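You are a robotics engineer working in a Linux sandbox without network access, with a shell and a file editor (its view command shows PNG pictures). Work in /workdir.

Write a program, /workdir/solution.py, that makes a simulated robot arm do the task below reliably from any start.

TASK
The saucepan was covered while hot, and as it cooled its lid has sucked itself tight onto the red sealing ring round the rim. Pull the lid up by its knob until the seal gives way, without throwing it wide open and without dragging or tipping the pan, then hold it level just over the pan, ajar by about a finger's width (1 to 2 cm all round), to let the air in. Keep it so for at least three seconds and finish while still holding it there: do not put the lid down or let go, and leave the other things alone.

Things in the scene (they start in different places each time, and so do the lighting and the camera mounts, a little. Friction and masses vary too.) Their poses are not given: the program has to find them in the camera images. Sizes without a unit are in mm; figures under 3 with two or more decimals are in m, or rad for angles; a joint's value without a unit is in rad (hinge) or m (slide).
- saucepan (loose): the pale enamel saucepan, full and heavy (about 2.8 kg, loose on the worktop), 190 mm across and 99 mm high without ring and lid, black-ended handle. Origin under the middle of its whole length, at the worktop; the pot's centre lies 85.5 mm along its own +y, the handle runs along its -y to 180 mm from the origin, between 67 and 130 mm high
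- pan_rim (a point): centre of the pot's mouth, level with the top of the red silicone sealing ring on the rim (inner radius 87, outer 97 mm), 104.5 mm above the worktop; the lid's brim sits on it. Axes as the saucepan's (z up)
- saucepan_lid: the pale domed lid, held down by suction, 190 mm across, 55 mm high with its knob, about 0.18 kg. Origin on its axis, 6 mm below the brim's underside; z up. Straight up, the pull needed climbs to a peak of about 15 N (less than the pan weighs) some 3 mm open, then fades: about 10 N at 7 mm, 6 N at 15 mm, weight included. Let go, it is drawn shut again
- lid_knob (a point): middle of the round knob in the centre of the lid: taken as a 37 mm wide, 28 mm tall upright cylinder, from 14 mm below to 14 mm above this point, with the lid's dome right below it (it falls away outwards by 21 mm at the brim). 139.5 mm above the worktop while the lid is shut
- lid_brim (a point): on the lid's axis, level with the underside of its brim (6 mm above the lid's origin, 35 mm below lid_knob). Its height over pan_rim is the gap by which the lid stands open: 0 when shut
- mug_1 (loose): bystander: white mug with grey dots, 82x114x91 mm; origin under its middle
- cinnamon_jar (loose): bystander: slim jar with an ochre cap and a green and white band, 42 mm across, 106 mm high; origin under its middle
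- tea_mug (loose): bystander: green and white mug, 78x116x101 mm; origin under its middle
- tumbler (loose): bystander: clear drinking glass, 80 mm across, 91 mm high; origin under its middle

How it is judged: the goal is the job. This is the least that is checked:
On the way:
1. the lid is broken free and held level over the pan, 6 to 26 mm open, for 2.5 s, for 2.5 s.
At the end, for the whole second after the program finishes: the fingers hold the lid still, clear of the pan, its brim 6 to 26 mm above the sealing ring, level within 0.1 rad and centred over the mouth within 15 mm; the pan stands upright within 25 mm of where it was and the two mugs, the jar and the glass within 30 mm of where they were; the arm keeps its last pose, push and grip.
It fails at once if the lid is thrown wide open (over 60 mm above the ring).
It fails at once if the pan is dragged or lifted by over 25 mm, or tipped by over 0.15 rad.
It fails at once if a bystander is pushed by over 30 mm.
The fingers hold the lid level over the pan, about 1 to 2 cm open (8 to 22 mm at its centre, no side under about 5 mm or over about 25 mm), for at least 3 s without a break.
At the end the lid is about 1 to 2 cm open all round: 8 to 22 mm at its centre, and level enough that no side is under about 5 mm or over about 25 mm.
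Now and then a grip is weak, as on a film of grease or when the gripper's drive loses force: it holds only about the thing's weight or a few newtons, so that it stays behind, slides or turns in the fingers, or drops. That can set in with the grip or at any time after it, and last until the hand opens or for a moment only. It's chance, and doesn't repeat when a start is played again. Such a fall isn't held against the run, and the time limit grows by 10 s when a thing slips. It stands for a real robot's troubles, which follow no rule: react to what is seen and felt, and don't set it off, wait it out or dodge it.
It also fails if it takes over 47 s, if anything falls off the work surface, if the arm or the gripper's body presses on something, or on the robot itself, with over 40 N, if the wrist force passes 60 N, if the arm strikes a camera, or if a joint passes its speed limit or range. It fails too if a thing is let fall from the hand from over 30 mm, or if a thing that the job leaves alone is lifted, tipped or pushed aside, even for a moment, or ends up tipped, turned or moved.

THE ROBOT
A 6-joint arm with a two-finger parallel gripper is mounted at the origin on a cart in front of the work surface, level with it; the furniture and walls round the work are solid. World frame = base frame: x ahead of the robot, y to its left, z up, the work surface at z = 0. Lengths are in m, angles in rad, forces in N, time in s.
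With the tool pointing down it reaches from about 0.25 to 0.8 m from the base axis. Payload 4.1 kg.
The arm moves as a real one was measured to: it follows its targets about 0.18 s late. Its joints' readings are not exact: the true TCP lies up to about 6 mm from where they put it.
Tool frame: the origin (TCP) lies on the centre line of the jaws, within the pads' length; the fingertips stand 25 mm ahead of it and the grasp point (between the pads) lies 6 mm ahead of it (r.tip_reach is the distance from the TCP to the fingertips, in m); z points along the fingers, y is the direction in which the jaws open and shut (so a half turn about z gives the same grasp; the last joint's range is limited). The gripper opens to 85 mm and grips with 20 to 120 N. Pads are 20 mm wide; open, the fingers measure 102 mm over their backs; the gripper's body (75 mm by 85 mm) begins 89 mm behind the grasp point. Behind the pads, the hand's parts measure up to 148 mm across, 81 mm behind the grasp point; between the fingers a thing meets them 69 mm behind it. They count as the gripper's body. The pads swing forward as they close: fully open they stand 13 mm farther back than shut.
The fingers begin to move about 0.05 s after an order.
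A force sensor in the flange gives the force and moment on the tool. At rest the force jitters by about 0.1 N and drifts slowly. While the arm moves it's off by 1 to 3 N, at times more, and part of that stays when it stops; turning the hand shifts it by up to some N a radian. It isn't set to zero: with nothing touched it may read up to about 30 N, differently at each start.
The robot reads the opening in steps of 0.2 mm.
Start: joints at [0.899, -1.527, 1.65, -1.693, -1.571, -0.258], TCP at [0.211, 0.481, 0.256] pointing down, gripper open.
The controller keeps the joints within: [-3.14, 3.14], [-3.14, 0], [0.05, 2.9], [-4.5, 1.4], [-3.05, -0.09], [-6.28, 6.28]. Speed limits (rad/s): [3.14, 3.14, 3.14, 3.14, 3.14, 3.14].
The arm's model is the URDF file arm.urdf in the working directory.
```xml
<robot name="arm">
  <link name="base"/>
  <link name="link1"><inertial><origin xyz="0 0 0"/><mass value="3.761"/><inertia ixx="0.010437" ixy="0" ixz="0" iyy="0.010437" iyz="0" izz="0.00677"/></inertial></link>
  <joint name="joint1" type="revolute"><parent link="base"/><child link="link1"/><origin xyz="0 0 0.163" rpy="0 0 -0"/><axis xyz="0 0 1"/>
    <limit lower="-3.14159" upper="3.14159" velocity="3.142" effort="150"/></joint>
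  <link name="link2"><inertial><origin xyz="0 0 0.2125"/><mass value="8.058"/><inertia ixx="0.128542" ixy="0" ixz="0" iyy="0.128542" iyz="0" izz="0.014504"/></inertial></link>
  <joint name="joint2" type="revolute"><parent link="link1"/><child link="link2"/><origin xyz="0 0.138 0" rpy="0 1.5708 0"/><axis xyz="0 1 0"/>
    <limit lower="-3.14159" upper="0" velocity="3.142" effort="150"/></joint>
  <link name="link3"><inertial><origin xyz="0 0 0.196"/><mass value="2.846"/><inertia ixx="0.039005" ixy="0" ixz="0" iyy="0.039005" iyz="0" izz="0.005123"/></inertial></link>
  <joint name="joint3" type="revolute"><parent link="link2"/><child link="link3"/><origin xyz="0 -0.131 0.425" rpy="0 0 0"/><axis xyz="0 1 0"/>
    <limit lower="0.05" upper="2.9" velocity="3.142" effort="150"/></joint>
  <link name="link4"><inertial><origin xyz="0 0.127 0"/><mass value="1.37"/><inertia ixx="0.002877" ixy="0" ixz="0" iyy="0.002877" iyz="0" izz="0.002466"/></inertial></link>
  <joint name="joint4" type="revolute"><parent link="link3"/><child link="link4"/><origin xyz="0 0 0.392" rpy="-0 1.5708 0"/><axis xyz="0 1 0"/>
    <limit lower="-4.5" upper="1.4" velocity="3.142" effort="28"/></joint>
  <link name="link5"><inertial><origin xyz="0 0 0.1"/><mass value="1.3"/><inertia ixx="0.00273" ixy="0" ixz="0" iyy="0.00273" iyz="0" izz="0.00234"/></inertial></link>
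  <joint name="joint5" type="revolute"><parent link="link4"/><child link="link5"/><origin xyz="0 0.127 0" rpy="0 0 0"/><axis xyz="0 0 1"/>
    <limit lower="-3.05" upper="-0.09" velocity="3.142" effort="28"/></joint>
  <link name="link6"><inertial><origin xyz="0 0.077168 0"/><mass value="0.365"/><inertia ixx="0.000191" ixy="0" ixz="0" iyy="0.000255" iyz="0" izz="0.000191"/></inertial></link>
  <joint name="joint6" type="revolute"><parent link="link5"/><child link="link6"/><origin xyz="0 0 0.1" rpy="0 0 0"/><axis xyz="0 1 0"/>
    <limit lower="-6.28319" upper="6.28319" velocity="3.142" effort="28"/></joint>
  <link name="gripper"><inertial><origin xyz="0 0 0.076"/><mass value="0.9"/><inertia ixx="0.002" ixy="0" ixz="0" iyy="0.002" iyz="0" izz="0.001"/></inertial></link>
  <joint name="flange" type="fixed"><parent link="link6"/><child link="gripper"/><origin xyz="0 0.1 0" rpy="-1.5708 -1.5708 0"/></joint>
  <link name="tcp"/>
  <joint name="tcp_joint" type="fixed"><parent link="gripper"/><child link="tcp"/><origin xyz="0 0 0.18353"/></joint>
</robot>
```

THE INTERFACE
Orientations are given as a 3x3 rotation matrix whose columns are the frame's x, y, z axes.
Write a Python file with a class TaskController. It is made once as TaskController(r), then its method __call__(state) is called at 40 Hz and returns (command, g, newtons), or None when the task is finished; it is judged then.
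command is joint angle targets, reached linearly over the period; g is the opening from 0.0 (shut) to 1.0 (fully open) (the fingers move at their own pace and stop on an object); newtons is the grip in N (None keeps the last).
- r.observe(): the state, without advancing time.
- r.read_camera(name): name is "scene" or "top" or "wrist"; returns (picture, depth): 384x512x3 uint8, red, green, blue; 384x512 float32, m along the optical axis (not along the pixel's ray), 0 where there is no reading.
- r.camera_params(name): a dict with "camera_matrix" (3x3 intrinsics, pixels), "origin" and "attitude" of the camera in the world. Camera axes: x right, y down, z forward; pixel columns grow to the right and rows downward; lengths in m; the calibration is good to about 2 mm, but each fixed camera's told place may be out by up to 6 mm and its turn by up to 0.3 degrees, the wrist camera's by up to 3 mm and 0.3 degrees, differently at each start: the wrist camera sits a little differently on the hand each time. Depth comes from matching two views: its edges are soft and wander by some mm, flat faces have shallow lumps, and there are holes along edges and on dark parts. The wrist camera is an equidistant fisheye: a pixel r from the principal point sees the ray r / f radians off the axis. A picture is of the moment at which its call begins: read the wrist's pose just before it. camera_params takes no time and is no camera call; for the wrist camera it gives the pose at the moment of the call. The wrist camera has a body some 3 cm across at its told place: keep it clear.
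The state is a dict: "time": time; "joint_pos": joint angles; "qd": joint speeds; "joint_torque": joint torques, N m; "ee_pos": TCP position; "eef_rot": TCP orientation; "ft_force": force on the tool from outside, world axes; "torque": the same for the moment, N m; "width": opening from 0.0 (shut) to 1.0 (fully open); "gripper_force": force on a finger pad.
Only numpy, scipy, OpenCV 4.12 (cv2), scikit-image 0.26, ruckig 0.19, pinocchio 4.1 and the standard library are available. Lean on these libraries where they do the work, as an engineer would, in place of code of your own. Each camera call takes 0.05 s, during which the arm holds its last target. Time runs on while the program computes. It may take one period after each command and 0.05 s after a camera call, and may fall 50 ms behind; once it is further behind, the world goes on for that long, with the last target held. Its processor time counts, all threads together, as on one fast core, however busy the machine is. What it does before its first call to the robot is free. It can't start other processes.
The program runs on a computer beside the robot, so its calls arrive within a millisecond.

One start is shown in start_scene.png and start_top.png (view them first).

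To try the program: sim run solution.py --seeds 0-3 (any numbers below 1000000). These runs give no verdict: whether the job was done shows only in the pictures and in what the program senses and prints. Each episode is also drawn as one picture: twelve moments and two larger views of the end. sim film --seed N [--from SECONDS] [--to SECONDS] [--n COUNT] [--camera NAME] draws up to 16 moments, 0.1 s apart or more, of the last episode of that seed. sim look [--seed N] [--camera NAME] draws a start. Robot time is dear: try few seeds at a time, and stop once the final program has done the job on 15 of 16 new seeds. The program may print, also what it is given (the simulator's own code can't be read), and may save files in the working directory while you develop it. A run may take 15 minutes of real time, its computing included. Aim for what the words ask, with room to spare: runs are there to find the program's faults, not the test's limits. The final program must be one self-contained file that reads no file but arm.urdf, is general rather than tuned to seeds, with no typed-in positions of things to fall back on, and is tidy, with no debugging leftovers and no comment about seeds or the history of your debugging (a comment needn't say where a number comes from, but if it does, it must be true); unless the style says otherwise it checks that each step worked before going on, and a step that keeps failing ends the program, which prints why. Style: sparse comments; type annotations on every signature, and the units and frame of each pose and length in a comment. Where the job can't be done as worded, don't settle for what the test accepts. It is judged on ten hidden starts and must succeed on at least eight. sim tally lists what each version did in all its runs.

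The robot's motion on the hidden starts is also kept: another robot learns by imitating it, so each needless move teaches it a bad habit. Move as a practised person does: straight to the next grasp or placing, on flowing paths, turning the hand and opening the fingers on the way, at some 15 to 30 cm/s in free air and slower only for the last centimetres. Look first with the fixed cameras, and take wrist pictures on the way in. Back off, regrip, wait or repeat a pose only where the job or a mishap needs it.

View /workdir/start_scene.png

View /workdir/start_top.png

```bash
cd /workdir; ls -la; sim --help; sim run --help; sim look --help; sim film --help; python -V; nproc
```

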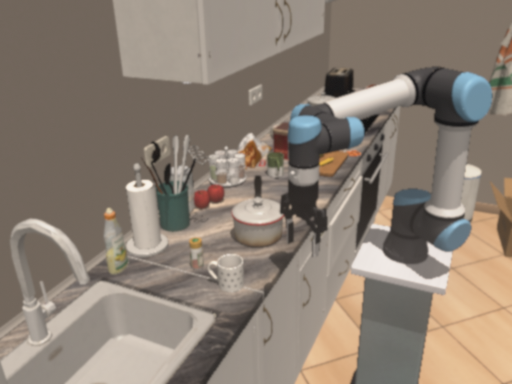

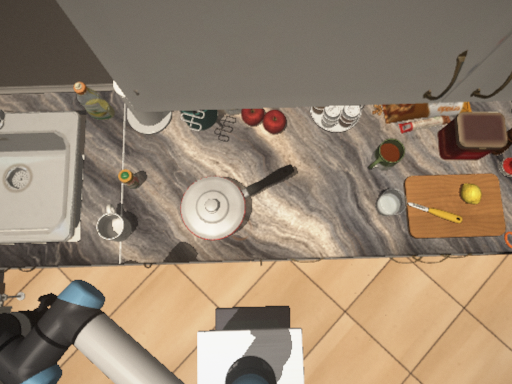

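```text
total 516
drwxr-xr-x  3 agent agent   4096 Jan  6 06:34 .
drwxr-xr-x 23 root  root    4096 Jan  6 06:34 ..
-rw-r--r--  1 agent agent   2854 Jan  1  1970 arm.urdf
drwxr-xr-x  2 agent agent   4096 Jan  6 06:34 pics
-rw-r--r--  1 agent agent 209027 Jan  1  1970 start_scene.png
-rw-r--r--  1 agent agent 297549 Jan  1  1970 start_top.png
usage: sim [-h] {run,look,film,tally} ...

positional arguments:
  {run,look,film,tally}

options:
  -h, --help            show this help message and exit
usage: sim run [-h] [--seeds SEEDS] [--film] program

positional arguments:
  program

options:
  -h, --help     show this help message and exit
  --seeds SEEDS
  --film
usage: sim look [-h] [--seed SEED] [--camera CAMERA]

options:
  -h, --help       show this help message and exit
  --seed SEED
  --camera CAMERA
usage: sim film [-h] [--seed SEED] [--from START] [--to STOP] [--n N]
                [--camera CAMERA]

options:
  -h, --help       show this help message and exit
  --seed SEED
  --from START
  --to STOP
  --n N
  --camera CAMERA
Python 3.13.15
4
```

```bash
cd /workdir; mkdir -p dev; cat > dev/cap.py <<'E'
import numpy as np, pickle, os, glob
class TaskController:
    def __init__(s, r):
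        s.r=r
    def __call__(s, st):
        d={'state':st}
        for c in ('top','scene','wrist'):
            p=s.r.camera_params(c); d[c]=(p,)+tuple(s.r.read_camera(c))
        print(st, s.r.tip_reach); print({c:d[c][0] for c in ('top','scene','wrist')})
        key='%.4f'%d['top'][0]['origin'][0]
        import time
        pickle.dump(d,open('/workdir/dev/cap_%d.pkl'%(time.time()*1000),'wb'))
        return None
E
sim run dev/cap.py --seeds 0-7 | cut -c1-400 | head -80; ls dev pics
```

```text
seed 0: ran (1.45 s)
  peaks (forces smoothed over 0.04 s; joint_speed as a share of its limit): {'wrist_N': 0.02, 'joint_speed': 0.0}
  printed:
    {'time': 0.0, 'joint_pos': array([ 0.898884, -1.527108,  1.649616, -1.6932  , -1.5708  , -0.258132]), 'qd': array([ 1.60860213e-04,  3.42563167e-05, -6.09697462e-04, -3.48162630e-04,
           -1.52816861e-05, -6.57660328e-04]), 'joint_torque': array([ 3.48213674e-02, -2.48370373e+01, -2.29194281e+01, -2.54475526e+00,
           -4.85696802e-03,  1.74346818e-02]), 'ee_pos': array([0.21109714, 0.48067194, 0.25615494]), 'eef_rot': array([[ 4.02073485e-01,  9.15607399e-01, -6.20669664e-05],
           [ 9.15607395e-01, -4.02073489e-01, -8.39360721e-05],
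           [-1.01807970e-04, -2.30805045e-05, -9.99999995e-01]]), 'ft_force': array([  4.47286965,   7.91392338, -13.21225646]), 'torque': array([ 0.18969262, -0.25405949, -0.08648835]), 'gripper_force': 0.0, 'width': 0.9994730679156908} 0.025
    {'top': {'camera_matrix': array([[439.99220362,   0.        , 254.82701903],
           [  0.        , 439.99220362, 188.15958932],
           [  0.        ,   0.        ,   1.        ]]), 'origin': array([ 0.33018064, -0.00412372,  1.39562852]), 'attitude': array([[ 0.00257259, -0.98079555,  0.19502171],
           [-0.99999376, -0.00299524, -0.00187234],
           [ 0.00242052, -0.19501568, -0.98079714]])}, 'scene': {'camera_matrix': array([[488.6141873 ,   0.        , 253.2979883 ],
           [  0.        , 488.6141873 , 189.82510865],
           [  0.        ,   0.        ,   1.        ]]), 'origin': array([-0.14381096,  1.48664885,  0.8985743 ]), 'attitude': array([[-0.91435964, -0.15596117,  0.37366103],
           [-0.40426984,  0.40323285, -0.82095625],
           [-0.02263511, -0.90170915, -0.43175024]])}, 'wrist': {'camera_matrix': array([[297.31863964,   0.        , 254.44264573],
           [  0.        , 297.31863964, 191.76423563],
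           [  0.        ,   0.        ,   1.        ]]), 'origin': array([0.22406208, 0.5617837 , 0.41995619]), 'attitude': array([[ 9.15584587e-01, -3.87340027e-01, -1.08039661e-01],
           [-4.02125063e-01, -8.82284428e-01, -2.44682696e-01],
           [-5.46308600e-04,  2.67473160e-01, -9.63565156e-01]])}}
seed 1: ran (1.45 s)
  peaks (forces smoothed over 0.04 s; joint_speed as a share of its limit): {'wrist_N': 0.02, 'joint_speed': 0.0}
  printed:
    {'time': 0.0, 'joint_pos': array([ 0.898908, -1.527096,  1.649604, -1.693212, -1.5708  , -0.258096]), 'qd': array([-4.19982878e-04,  4.43710186e-04, -4.85813645e-04, -3.35420880e-05,
            1.60102333e-03,  7.52302642e-05]), 'joint_torque': array([  0.04426856, -24.89416444, -22.89786632,  -2.53828556,
             0.0432838 ,   0.04057771]), 'ee_pos': array([0.21109089, 0.48068365, 0.25615592]), 'eef_rot': array([[ 4.02084473e-01,  9.15602574e-01, -5.45953721e-05],
           [ 9.15602571e-01, -4.02084476e-01, -7.45457900e-05],
           [-9.02062688e-05, -2.00139584e-05, -9.99999996e-01]]), 'ft_force': array([ 0.98983719, -8.03149534, -3.42009662]), 'torque': array([-0.07131402,  0.04156451, -0.09530261]), 'gripper_force': 0.0, 'width': 0.9994730679156908} 0.025
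    {'top': {'camera_matrix': array([[439.99220362,   0.        , 254.82701903],
           [  0.        , 439.99220362, 188.15958932],
           [  0.        ,   0.        ,   1.        ]]), 'origin': array([ 0.32995687, -0.01481432,  1.39114476]), 'attitude': array([[-0.01904149, -0.98510058,  0.17092182],
           [-0.99981274,  0.01817123, -0.00665474],
           [ 0.00344973, -0.17101653, -0.98526212]])}, 'scene': {'camera_matrix': array([[488.6141873 ,   0.        , 253.2979883 ],
           [  0.        , 488.6141873 , 189.82510865],
           [  0.        ,   0.        ,   1.        ]]), 'origin': array([-0.12763985,  1.50503369,  0.90124344]), 'attitude': array([[-0.90191242, -0.18402305,  0.39075505],
           [-0.431897  ,  0.39337188, -0.81161786],
           [-0.00435565, -0.90077416, -0.43426599]])}, 'wrist': {'camera_matrix': array([[297.31863964,   0.        , 254.44264573],
           [  0.        , 297.31863964, 191.76423563],
           [  0.        ,   0.        ,   1.        ]]), 'origin': array([0.2240628 , 0.56178333, 0.41995827]), 'attitude': array([[ 9.15584587e-01, -3.87340027e-01, -1.08039661e-01],
           [-4.02125063e-01, -8.82284428e-01, -2.44682696e-01],
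           [-5.46308600e-04,  2.67473160e-01, -9.63565156e-01]])}}
seed 2: ran (1.45 s)
  peaks (forces smoothed over 0.04 s; joint_speed as a share of its limit): {'wrist_N': 0.02, 'joint_speed': 0.0}
  printed:
    {'time': 0.0, 'joint_pos': array([ 0.89892 , -1.527096,  1.649616, -1.6932  , -1.570812, -0.258084]), 'qd': array([-5.24727215e-04, -8.07103291e-05,  7.65582397e-04,  3.04470505e-04,
            1.19403048e-03, -1.27527755e-03]), 'joint_torque': array([ 3.49778700e-02, -2.49325659e+01, -2.29211306e+01, -2.54562374e+00,
           -9.03964747e-04, -3.13724955e-02]), 'ee_pos': array([0.21108319, 0.48067829, 0.25614885]), 'eef_rot': array([[ 4.02084471e-01,  9.15602575e-01, -6.01415505e-05],
           [ 9.15602569e-01, -4.02084475e-01, -1.00799635e-04],
           [-1.16474389e-04, -1.45357902e-05, -9.99999993e-01]]), 'ft_force': array([ -0.34053056,  -2.66016378, -11.46798419]), 'torque': array([ 0.109497  ,  0.15152271, -0.03641706]), 'gripper_force': 0.0, 'width': 0.9994730679156908} 0.025
    {'top': {'camera_matrix': array([[439.99220362,   0.        , 254.82701903],
           [  0.        , 439.99220362, 188.15958932],
           [  0.        ,   0.        ,   1.        ]]), 'origin': array([ 0.31622879, -0.02233888,  1.42001373]), 'attitude': array([[-0.02895153, -0.98131474,  0.1902188 ],
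           [-0.99954573,  0.03001588,  0.00271606],
           [-0.00837489, -0.19005376, -0.98173796]])}, 'scene': {'camera_matrix': array([[488.6141873 ,   0.        , 253.2979883 ],
           [  0.        , 488.6141873 , 189.82510865],
           [  0.        ,   0.        ,   1.        ]]), 'origin': array([-0.14847591,  1.48634888,  0.90716646]), 'attitude': array([[-0.90390636, -0.18883347,  0.38379059],
           [-0.42772257,  0.39361778, -0.81370661],
           [ 0.00258824, -0.89967047, -0.43656195]])}, 'wrist': {'camera_matrix': array([[297.31863964,   0.        , 254.44264573],
           [  0.        , 297.31863964, 191.76423563],
           [  0.        ,   0.        ,   1.        ]]), 'origin': array([0.22406461, 0.56178003, 0.41996168]), 'attitude': array([[ 9.15584587e-01, -3.87340027e-01, -1.08039661e-01],
           [-4.02125063e-01, -8.82284428e-01, -2.44682696e-01],
           [-5.46308600e-04,  2.67473160e-01, -9.63565156e-01]])}}
seed 3: ran (1.45 s)
  peaks (forces smoothed over 0.04 s; joint_speed as a share of its limit): {'wrist_N': 0.02, 'joint_speed': 0.0}
  printed:
    {'time': 0.0, 'joint_pos': array([ 0.898908, -1.527096,  1.649592, -1.6932  , -1.570776, -0.258096]), 'qd': array([-0.00066305,  0.00071532,  0.00032337,  0.00047167,  0.00051915,
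           -0.00107803]), 'joint_torque': array([-1.48443545e-03, -2.49970842e+01, -2.29309451e+01, -2.49674830e+00,
            1.96538075e-02, -6.23872315e-03]), 'ee_pos': array([0.21108592, 0.48068834, 0.25616058]), 'eef_rot': array([[ 4.02084473e-01,  9.15602573e-01, -7.33789156e-05],
           [ 9.15602572e-01, -4.02084477e-01, -5.96066303e-05],
           [-8.40805069e-05, -4.32190233e-05, -9.99999996e-01]]), 'ft_force': array([3.88345407, 0.31392994, 1.00633981]), 'torque': array([-0.00032162, -0.0531258 , -0.0154927 ]), 'gripper_force': 0.0, 'width': 0.9994730679156908} 0.025
    {'top': {'camera_matrix': array([[439.99220362,   0.        , 254.82701903],
           [  0.        , 439.99220362, 188.15958932],
           [  0.        ,   0.        ,   1.        ]]), 'origin': array([ 0.3314791 , -0.02276501,  1.41493064]), 'attitude': array([[-0.01231155, -0.98397546,  0.17787839],
           [-0.99991158,  0.01300904,  0.00275532],
           [-0.0050252 , -0.17782874, -0.98404862]])}, 'scene': {'camera_matrix': array([[488.6141873 ,   0.        , 253.2979883 ],
           [  0.        , 488.6141873 , 189.82510865],
           [  0.        ,   0.        ,   1.        ]]), 'origin': array([-0.13892293,  1.49802501,  0.91143047]), 'attitude': array([[-0.89980687, -0.20358452,  0.38587686],
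           [-0.43582186,  0.37853322, -0.81656102],
           [ 0.02017197, -0.90292078, -0.42933338]])}, 'wrist': {'camera_matrix': array([[297.31863964,   0.        , 254.44264573],
dev:
cap.py
cap_1799217277776.pkl
cap_1799217278018.pkl
cap_1799217278046.pkl
cap_1799217278340.pkl
cap_1799217286384.pkl
cap_1799217286857.pkl
cap_1799217287273.pkl
cap_1799217287749.pkl

pics:
```

```bash
cd /workdir; cat > dev/v.py <<'E'
import pickle,glob,numpy as np,cv2
fs=sorted(glob.glob('dev/cap_*.pkl'))
ds=[pickle.load(open(f,'rb')) for f in fs]
def cloud(p,d):
    K=p['camera_matrix'];v,u=np.mgrid[:384,:512]
    P=np.stack([(u-K[0,2])/K[0,0]*d,(v-K[1,2])/K[1,1]*d,d],-1)
    return P@p['attitude'].T+p['origin']
rows=[]
for d in ds:
    p,im,de=d['top'];P=cloud(p,de)
    h=cv2.applyColorMap(np.clip((P[...,2]+.02)/.2*255,0,255).astype(np.uint8),cv2.COLORMAP_TURBO);h[de==0]=0
    rows.append(np.hstack([im[80:290,:,::-1],h[80:290]]))
cv2.imwrite('dev/a.png',np.vstack(rows))
cv2.imwrite('dev/b.png',np.vstack([np.hstack([d['scene'][1][...,::-1],d['wrist'][1][...,::-1]]) for d in ds[:4]]))
E
python dev/v.py
```

View /workdir/dev/a.png

View /workdir/dev/b.png

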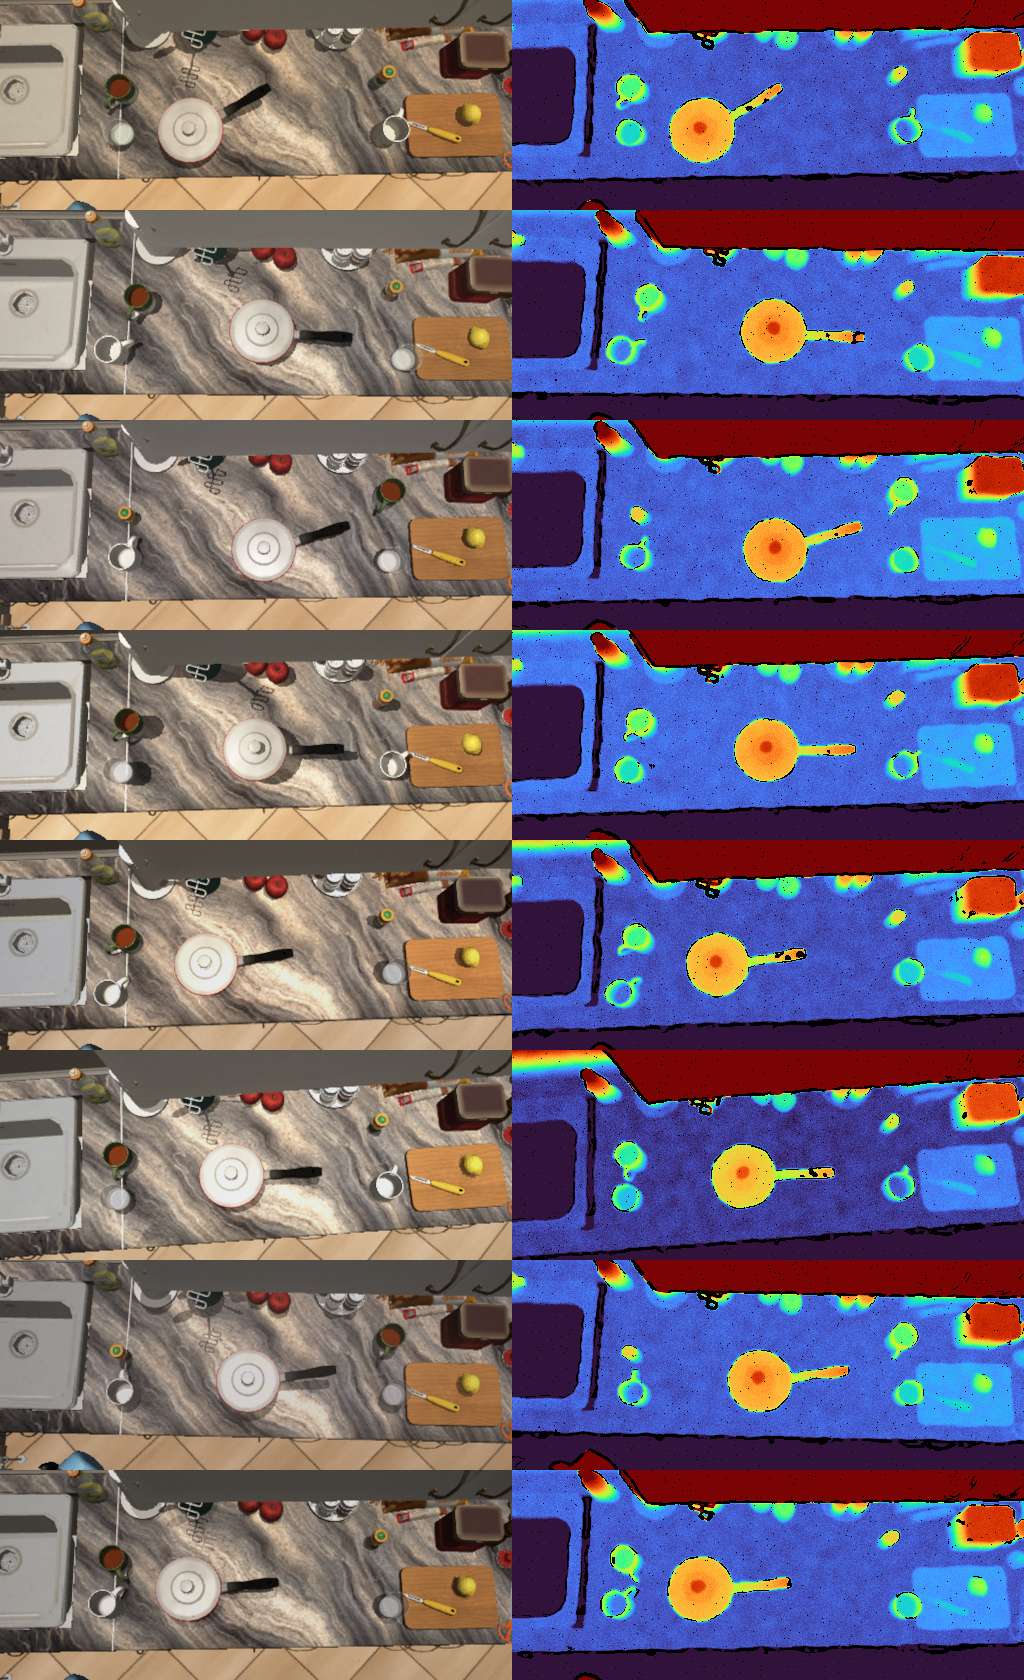

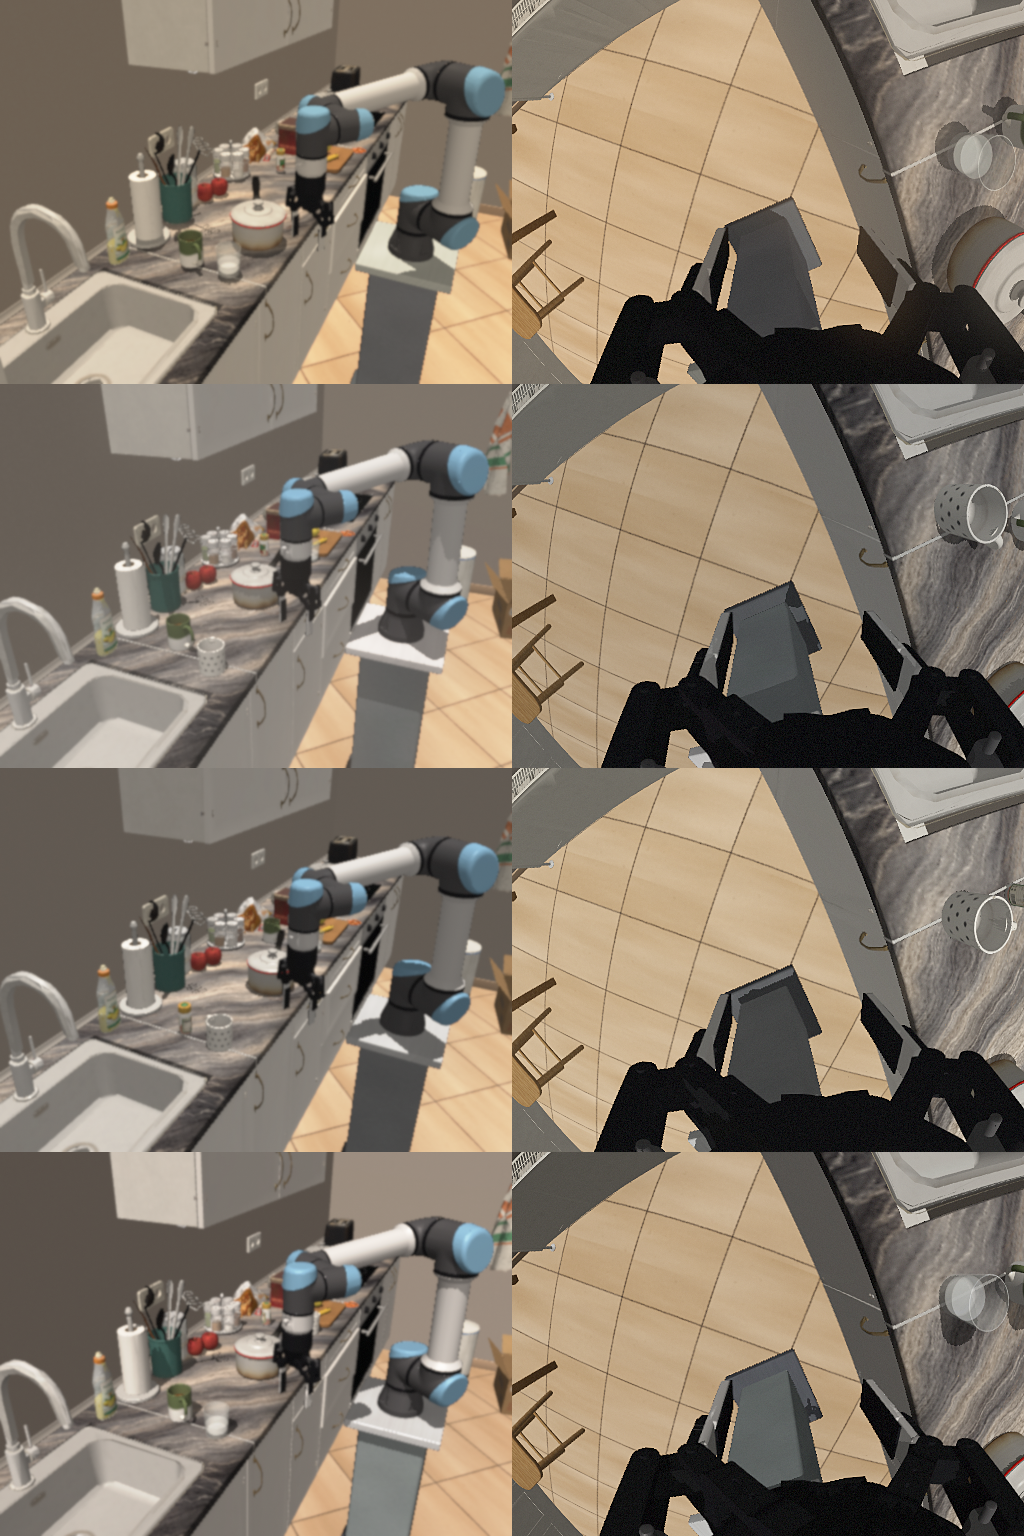

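```bash
cd /workdir; cat > dev/top.py <<'E'
import pickle,glob,numpy as np,cv2,time
from scipy.optimize import least_squares
fs=sorted(glob.glob('dev/cap_*.pkl'))
ds=[pickle.load(open(f,'rb')) for f in fs]
def cloud(p,d):
    K=p['camera_matrix'];v,u=np.mgrid[:384,:512]
    P=np.stack([(u-K[0,2])/K[0,0]*d,(v-K[1,2])/K[1,1]*d,d],-1)
    return P@p['attitude'].T+p['origin']
import matplotlib
E
python -c "import matplotlib; print('mpl')"; cat > dev/top.py <<'E'
import pickle,glob,numpy as np,cv2,time
fs=sorted(glob.glob('dev/cap_*.pkl'))
ds=[pickle.load(open(f,'rb')) for f in fs]
def cloud(p,d):
    K=p['camera_matrix'];v,u=np.mgrid[:384,:512]
    P=np.stack([(u-K[0,2])/K[0,0]*d,(v-K[1,2])/K[1,1]*d,d],-1)
    return P@p['attitude'].T+p['origin']
for d in ds:
    p,im,de=d['top'];P=cloud(p,de)[de>0]
    m=(abs(P[:,2])<.03)&(P[:,0]>.25)&(P[:,0]<.8)&(abs(P[:,1])<.4)
    z0=np.median(P[m,2])
    B=P[(P[:,2]-z0>.095)&(P[:,2]-z0<.17)&(P[:,0]>.3)&(P[:,0]<.65)&(abs(P[:,1])<.28)]
    c=np.median(B[:,:2],0)
    for i in range(30): c=B[np.linalg.norm(B[:,:2]-c,axis=1)<.105,:2].mean(0)
    r=np.linalg.norm(P[:,:2]-c,axis=1)
    print(round(z0,4),c.round(4),[round(1000*(np.median(P[(r>a)&(r<a+.01),2])-z0)) for a in np.arange(0,.11,.01)])
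    H=P[(P[:,2]>.2)&(P[:,0]>.45)&(abs(P[:,1])<.3)]
    print('  high: minx',H[:,0].min(), 'cab', H[H[:,2]>.45][:,0].min(),H[H[:,2]>.45][:,2].min())
    st=d['state'];w=d['wrist'][0]
print(st['eef_rot'].T@(w['origin']-st['ee_pos']), st['eef_rot'].T@w['attitude'])
E
python dev/top.py
```

```text
-0.0001 [0.4909 0.167 ] [153, 144, 125, 124, 121, 117, 116, 115, 111, 58, 2]
  high: minx 0.6226375296624694 cab 0.6226375296624694 0.45300749090785575
0.0024 [ 0.5463 -0.025 ] [153, 147, 126, 124, 122, 117, 116, 115, 113, 819, 819]
  high: minx 0.6299204453729224 cab 0.6299204453729224 0.45014371076033977
0.0039 [ 0.5001 -0.0424] [153, 145, 126, 123, 121, 117, 116, 115, 112, 84, 2]
  high: minx 0.6269337220017055 cab 0.6269337220017055 0.45900284542337844
0.0046 [ 0.5331 -0.0164] [151, 139, 125, 123, 121, 117, 115, 113, 110, 87, 814]
  high: minx 0.6296835452866467 cab 0.6296835452866467 0.457326302293105
-0.0021 [0.533  0.1282] [154, 145, 125, 123, 121, 117, 116, 115, 110, 601, 831]
  high: minx 0.6266988407187375 cab 0.6266988407187375 0.4513348894670608
-0.0088 [0.5414 0.0446] [153, 144, 126, 124, 121, 117, 116, 115, 677, 848, 830]
  high: minx 0.6230039804767926 cab 0.6230039804767926 0.4500171764628147
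0.0014 [ 0.5225 -0.0073] [151, 142, 123, 123, 120, 117, 115, 115, 111, 81, 765]
  high: minx 0.6266504387786456 cab 0.6266504387786456 0.4688280114154759
-0.0005 [0.5337 0.1541] [152, 147, 127, 125, 122, 118, 116, 115, 111, 817, 791]
  high: minx 0.6256236023161033 cab 0.6256236023161033 0.45348580257169047
[ 0.07945505 -0.02074063 -0.16380721] [[-4.43543102e-05 -9.63585508e-01 -2.67400388e-01]
 [ 9.99999865e-01  9.57093754e-05 -5.10763924e-04]
 [ 5.17757439e-04 -2.67400374e-01  9.63585373e-01]]
Traceback (most recent call last):
  File "<string>", line 1, in <module>
    import matplotlib; print('mpl')
    ^^^^^^^^^^^^^^^^^
ModuleNotFoundError: No module named 'matplotlib'
```

```bash
cd /workdir; cat > dev/obs.py <<'E'
exec(open('dev/top.py').read().split('for d in ds')[0])
d=ds[0]
P=np.vstack([cloud(d[c][0],d[c][2])[d[c][2]>0] for c in('top','scene')])
P=P[(abs(P[:,1]-.1)<.4)&(P[:,0]>.2)]
im=np.zeros((900,900,3),np.uint8)
for x in np.arange(0,.9,.1): im[:,int(x*1000)]=60; im[int(x*1000)]=60
u=(P[:,0]*1000).astype(int);v=(800-P[:,2]*1000).astype(int);k=(u<900)&(v>=0)&(v<900)
im[v[k],u[k]]=255
cv2.imwrite('dev/a.png',im)
E
python dev/obs.py
cat > dev/exp1.py <<'E'
import numpy as np, pickle, time, pinocchio as pin
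def cloud(p,d):
    K=p['camera_matrix'];v,u=np.mgrid[:384,:512]
    P=np.stack([(u-K[0,2])/K[0,0]*d,(v-K[1,2])/K[1,1]*d,d],-1)
    return P@p['attitude'].T+p['origin']
class TaskController:
    def __init__(s, r):
        s.m=pin.buildModelFromUrdf('arm.urdf');s.d=s.m.createData();s.f=s.m.getFrameId('tcp')
        s.r=r;s.g=s.run();s.log=[];s.pics=[]
    def ik(s,p):
        q=s.q.copy()
        for i in range(4):
            J=pin.computeFrameJacobian(s.m,s.d,q,s.f,pin.LOCAL_WORLD_ALIGNED);pin.framesForwardKinematics(s.m,s.d,q);T=s.d.oMf[s.f]
            q+=np.linalg.solve(J,np.r_[p-T.translation,pin.log3(s.R@T.rotation.T)])
        s.q=q;s.p=p;return q
    def snap(s,tag):
        st=s.r.observe();p=s.r.camera_params('wrist');s.pics.append((tag,st,p)+tuple(s.r.read_camera('wrist')))
    def move(s,b,T,g,f=None):
        a=s.p.copy();n=int(T*40)
        for i in range(1,n+1):
            u=i/n;u=u**3*(10-15*u+6*u*u);yield s.ik(a+(b-a)*u),g,f
    def run(s):
        s.q=s.st['joint_pos'].copy();s.p=s.st['ee_pos'].copy();s.R=s.st['eef_rot']
        p=s.r.camera_params('top');im,de=s.r.read_camera('top');P=cloud(p,de)[de>0]
        B=P[(P[:,2]>.09)&(P[:,2]<.17)&(P[:,0]>.3)&(P[:,0]<.65)&(abs(P[:,1])<.28)][::3]
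        c=np.median(B[:,:2],0)
        for i in range(15): c=B[np.linalg.norm(B[:,:2]-c,axis=1)<.105,:2].mean(0)
        print(c);s.c=c
        for off in ([-.06,.09,.24],[-.03,.045,.225],[0,0,.2],[0,0,.175]):
            yield from s.move(np.r_[c,0]+off,2 if off[1]>.08 else .6,.75)
            s.snap('mv')
            yield from s.move(s.p,.4,.75)
            s.snap('still')
        yield from s.move(np.r_[c,.157],.6,.75)
        yield from s.move(s.p,.4,.75)
        s.snap('at')
        for g in np.linspace(.75,.3,40): yield s.q,g,60
        yield from s.move(s.p,.6,0,60)
        s.snap('grip')
        yield from s.move(s.p+[0,0,.015],1.5,0)
        yield from s.move(s.p,.5,0)
        s.snap('up')
        s.sc=(s.r.camera_params('scene'),)+tuple(s.r.read_camera('scene'))
        yield from s.move(s.p,2,0)
        s.snap('end')
        pickle.dump((s.c,s.log,s.pics,s.sc),open('/workdir/dev/e1_%d.pkl'%(c[1]*1e4),'wb'))
    def __call__(s, st):
        s.st=st;o=next(s.g,None)
        if o: s.log.append((st,s.p.copy(),o[1]))
        return o
E
sim run dev/exp1.py --seeds 0-2; ls dev pics
```

View /workdir/dev/a.png

```text
seed 0: ran (14.0 s)
  peaks (forces smoothed over 0.04 s; joint_speed as a share of its limit): {'wrist_N': 15.98, 'joint_speed': 0.33}
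  printed:
    [ 0.546415   -0.02607952]
seed 1: ran (14.0 s)
  peaks (forces smoothed over 0.04 s; joint_speed as a share of its limit): {'wrist_N': 18.9, 'joint_speed': 0.19}
  printed:
    [0.49081323 0.16705298]
seed 2: ran (14.0 s)
  peaks (forces smoothed over 0.04 s; joint_speed as a share of its limit): {'wrist_N': 16.22, 'joint_speed': 0.33}
  printed:
    [ 0.53317427 -0.01741101]
seed 0 drawn, picture: /workdir/pics/film_11_0.png
seed 1 drawn, picture: /workdir/pics/film_11_1.png
seed 2 drawn, picture: /workdir/pics/film_11_2.png
3 run
dev:
a.png
b.png
cap.py
cap_1799217277776.pkl
cap_1799217278018.pkl
cap_1799217278046.pkl
cap_1799217278340.pkl
cap_1799217286384.pkl
cap_1799217286857.pkl
cap_1799217287273.pkl
cap_1799217287749.pkl
e1_-174.pkl
e1_-260.pkl
e1_1670.pkl
exp1.py
obs.py
top.py
v.py

pics:
film_11_0.png
film_11_1.png
film_11_2.png
```

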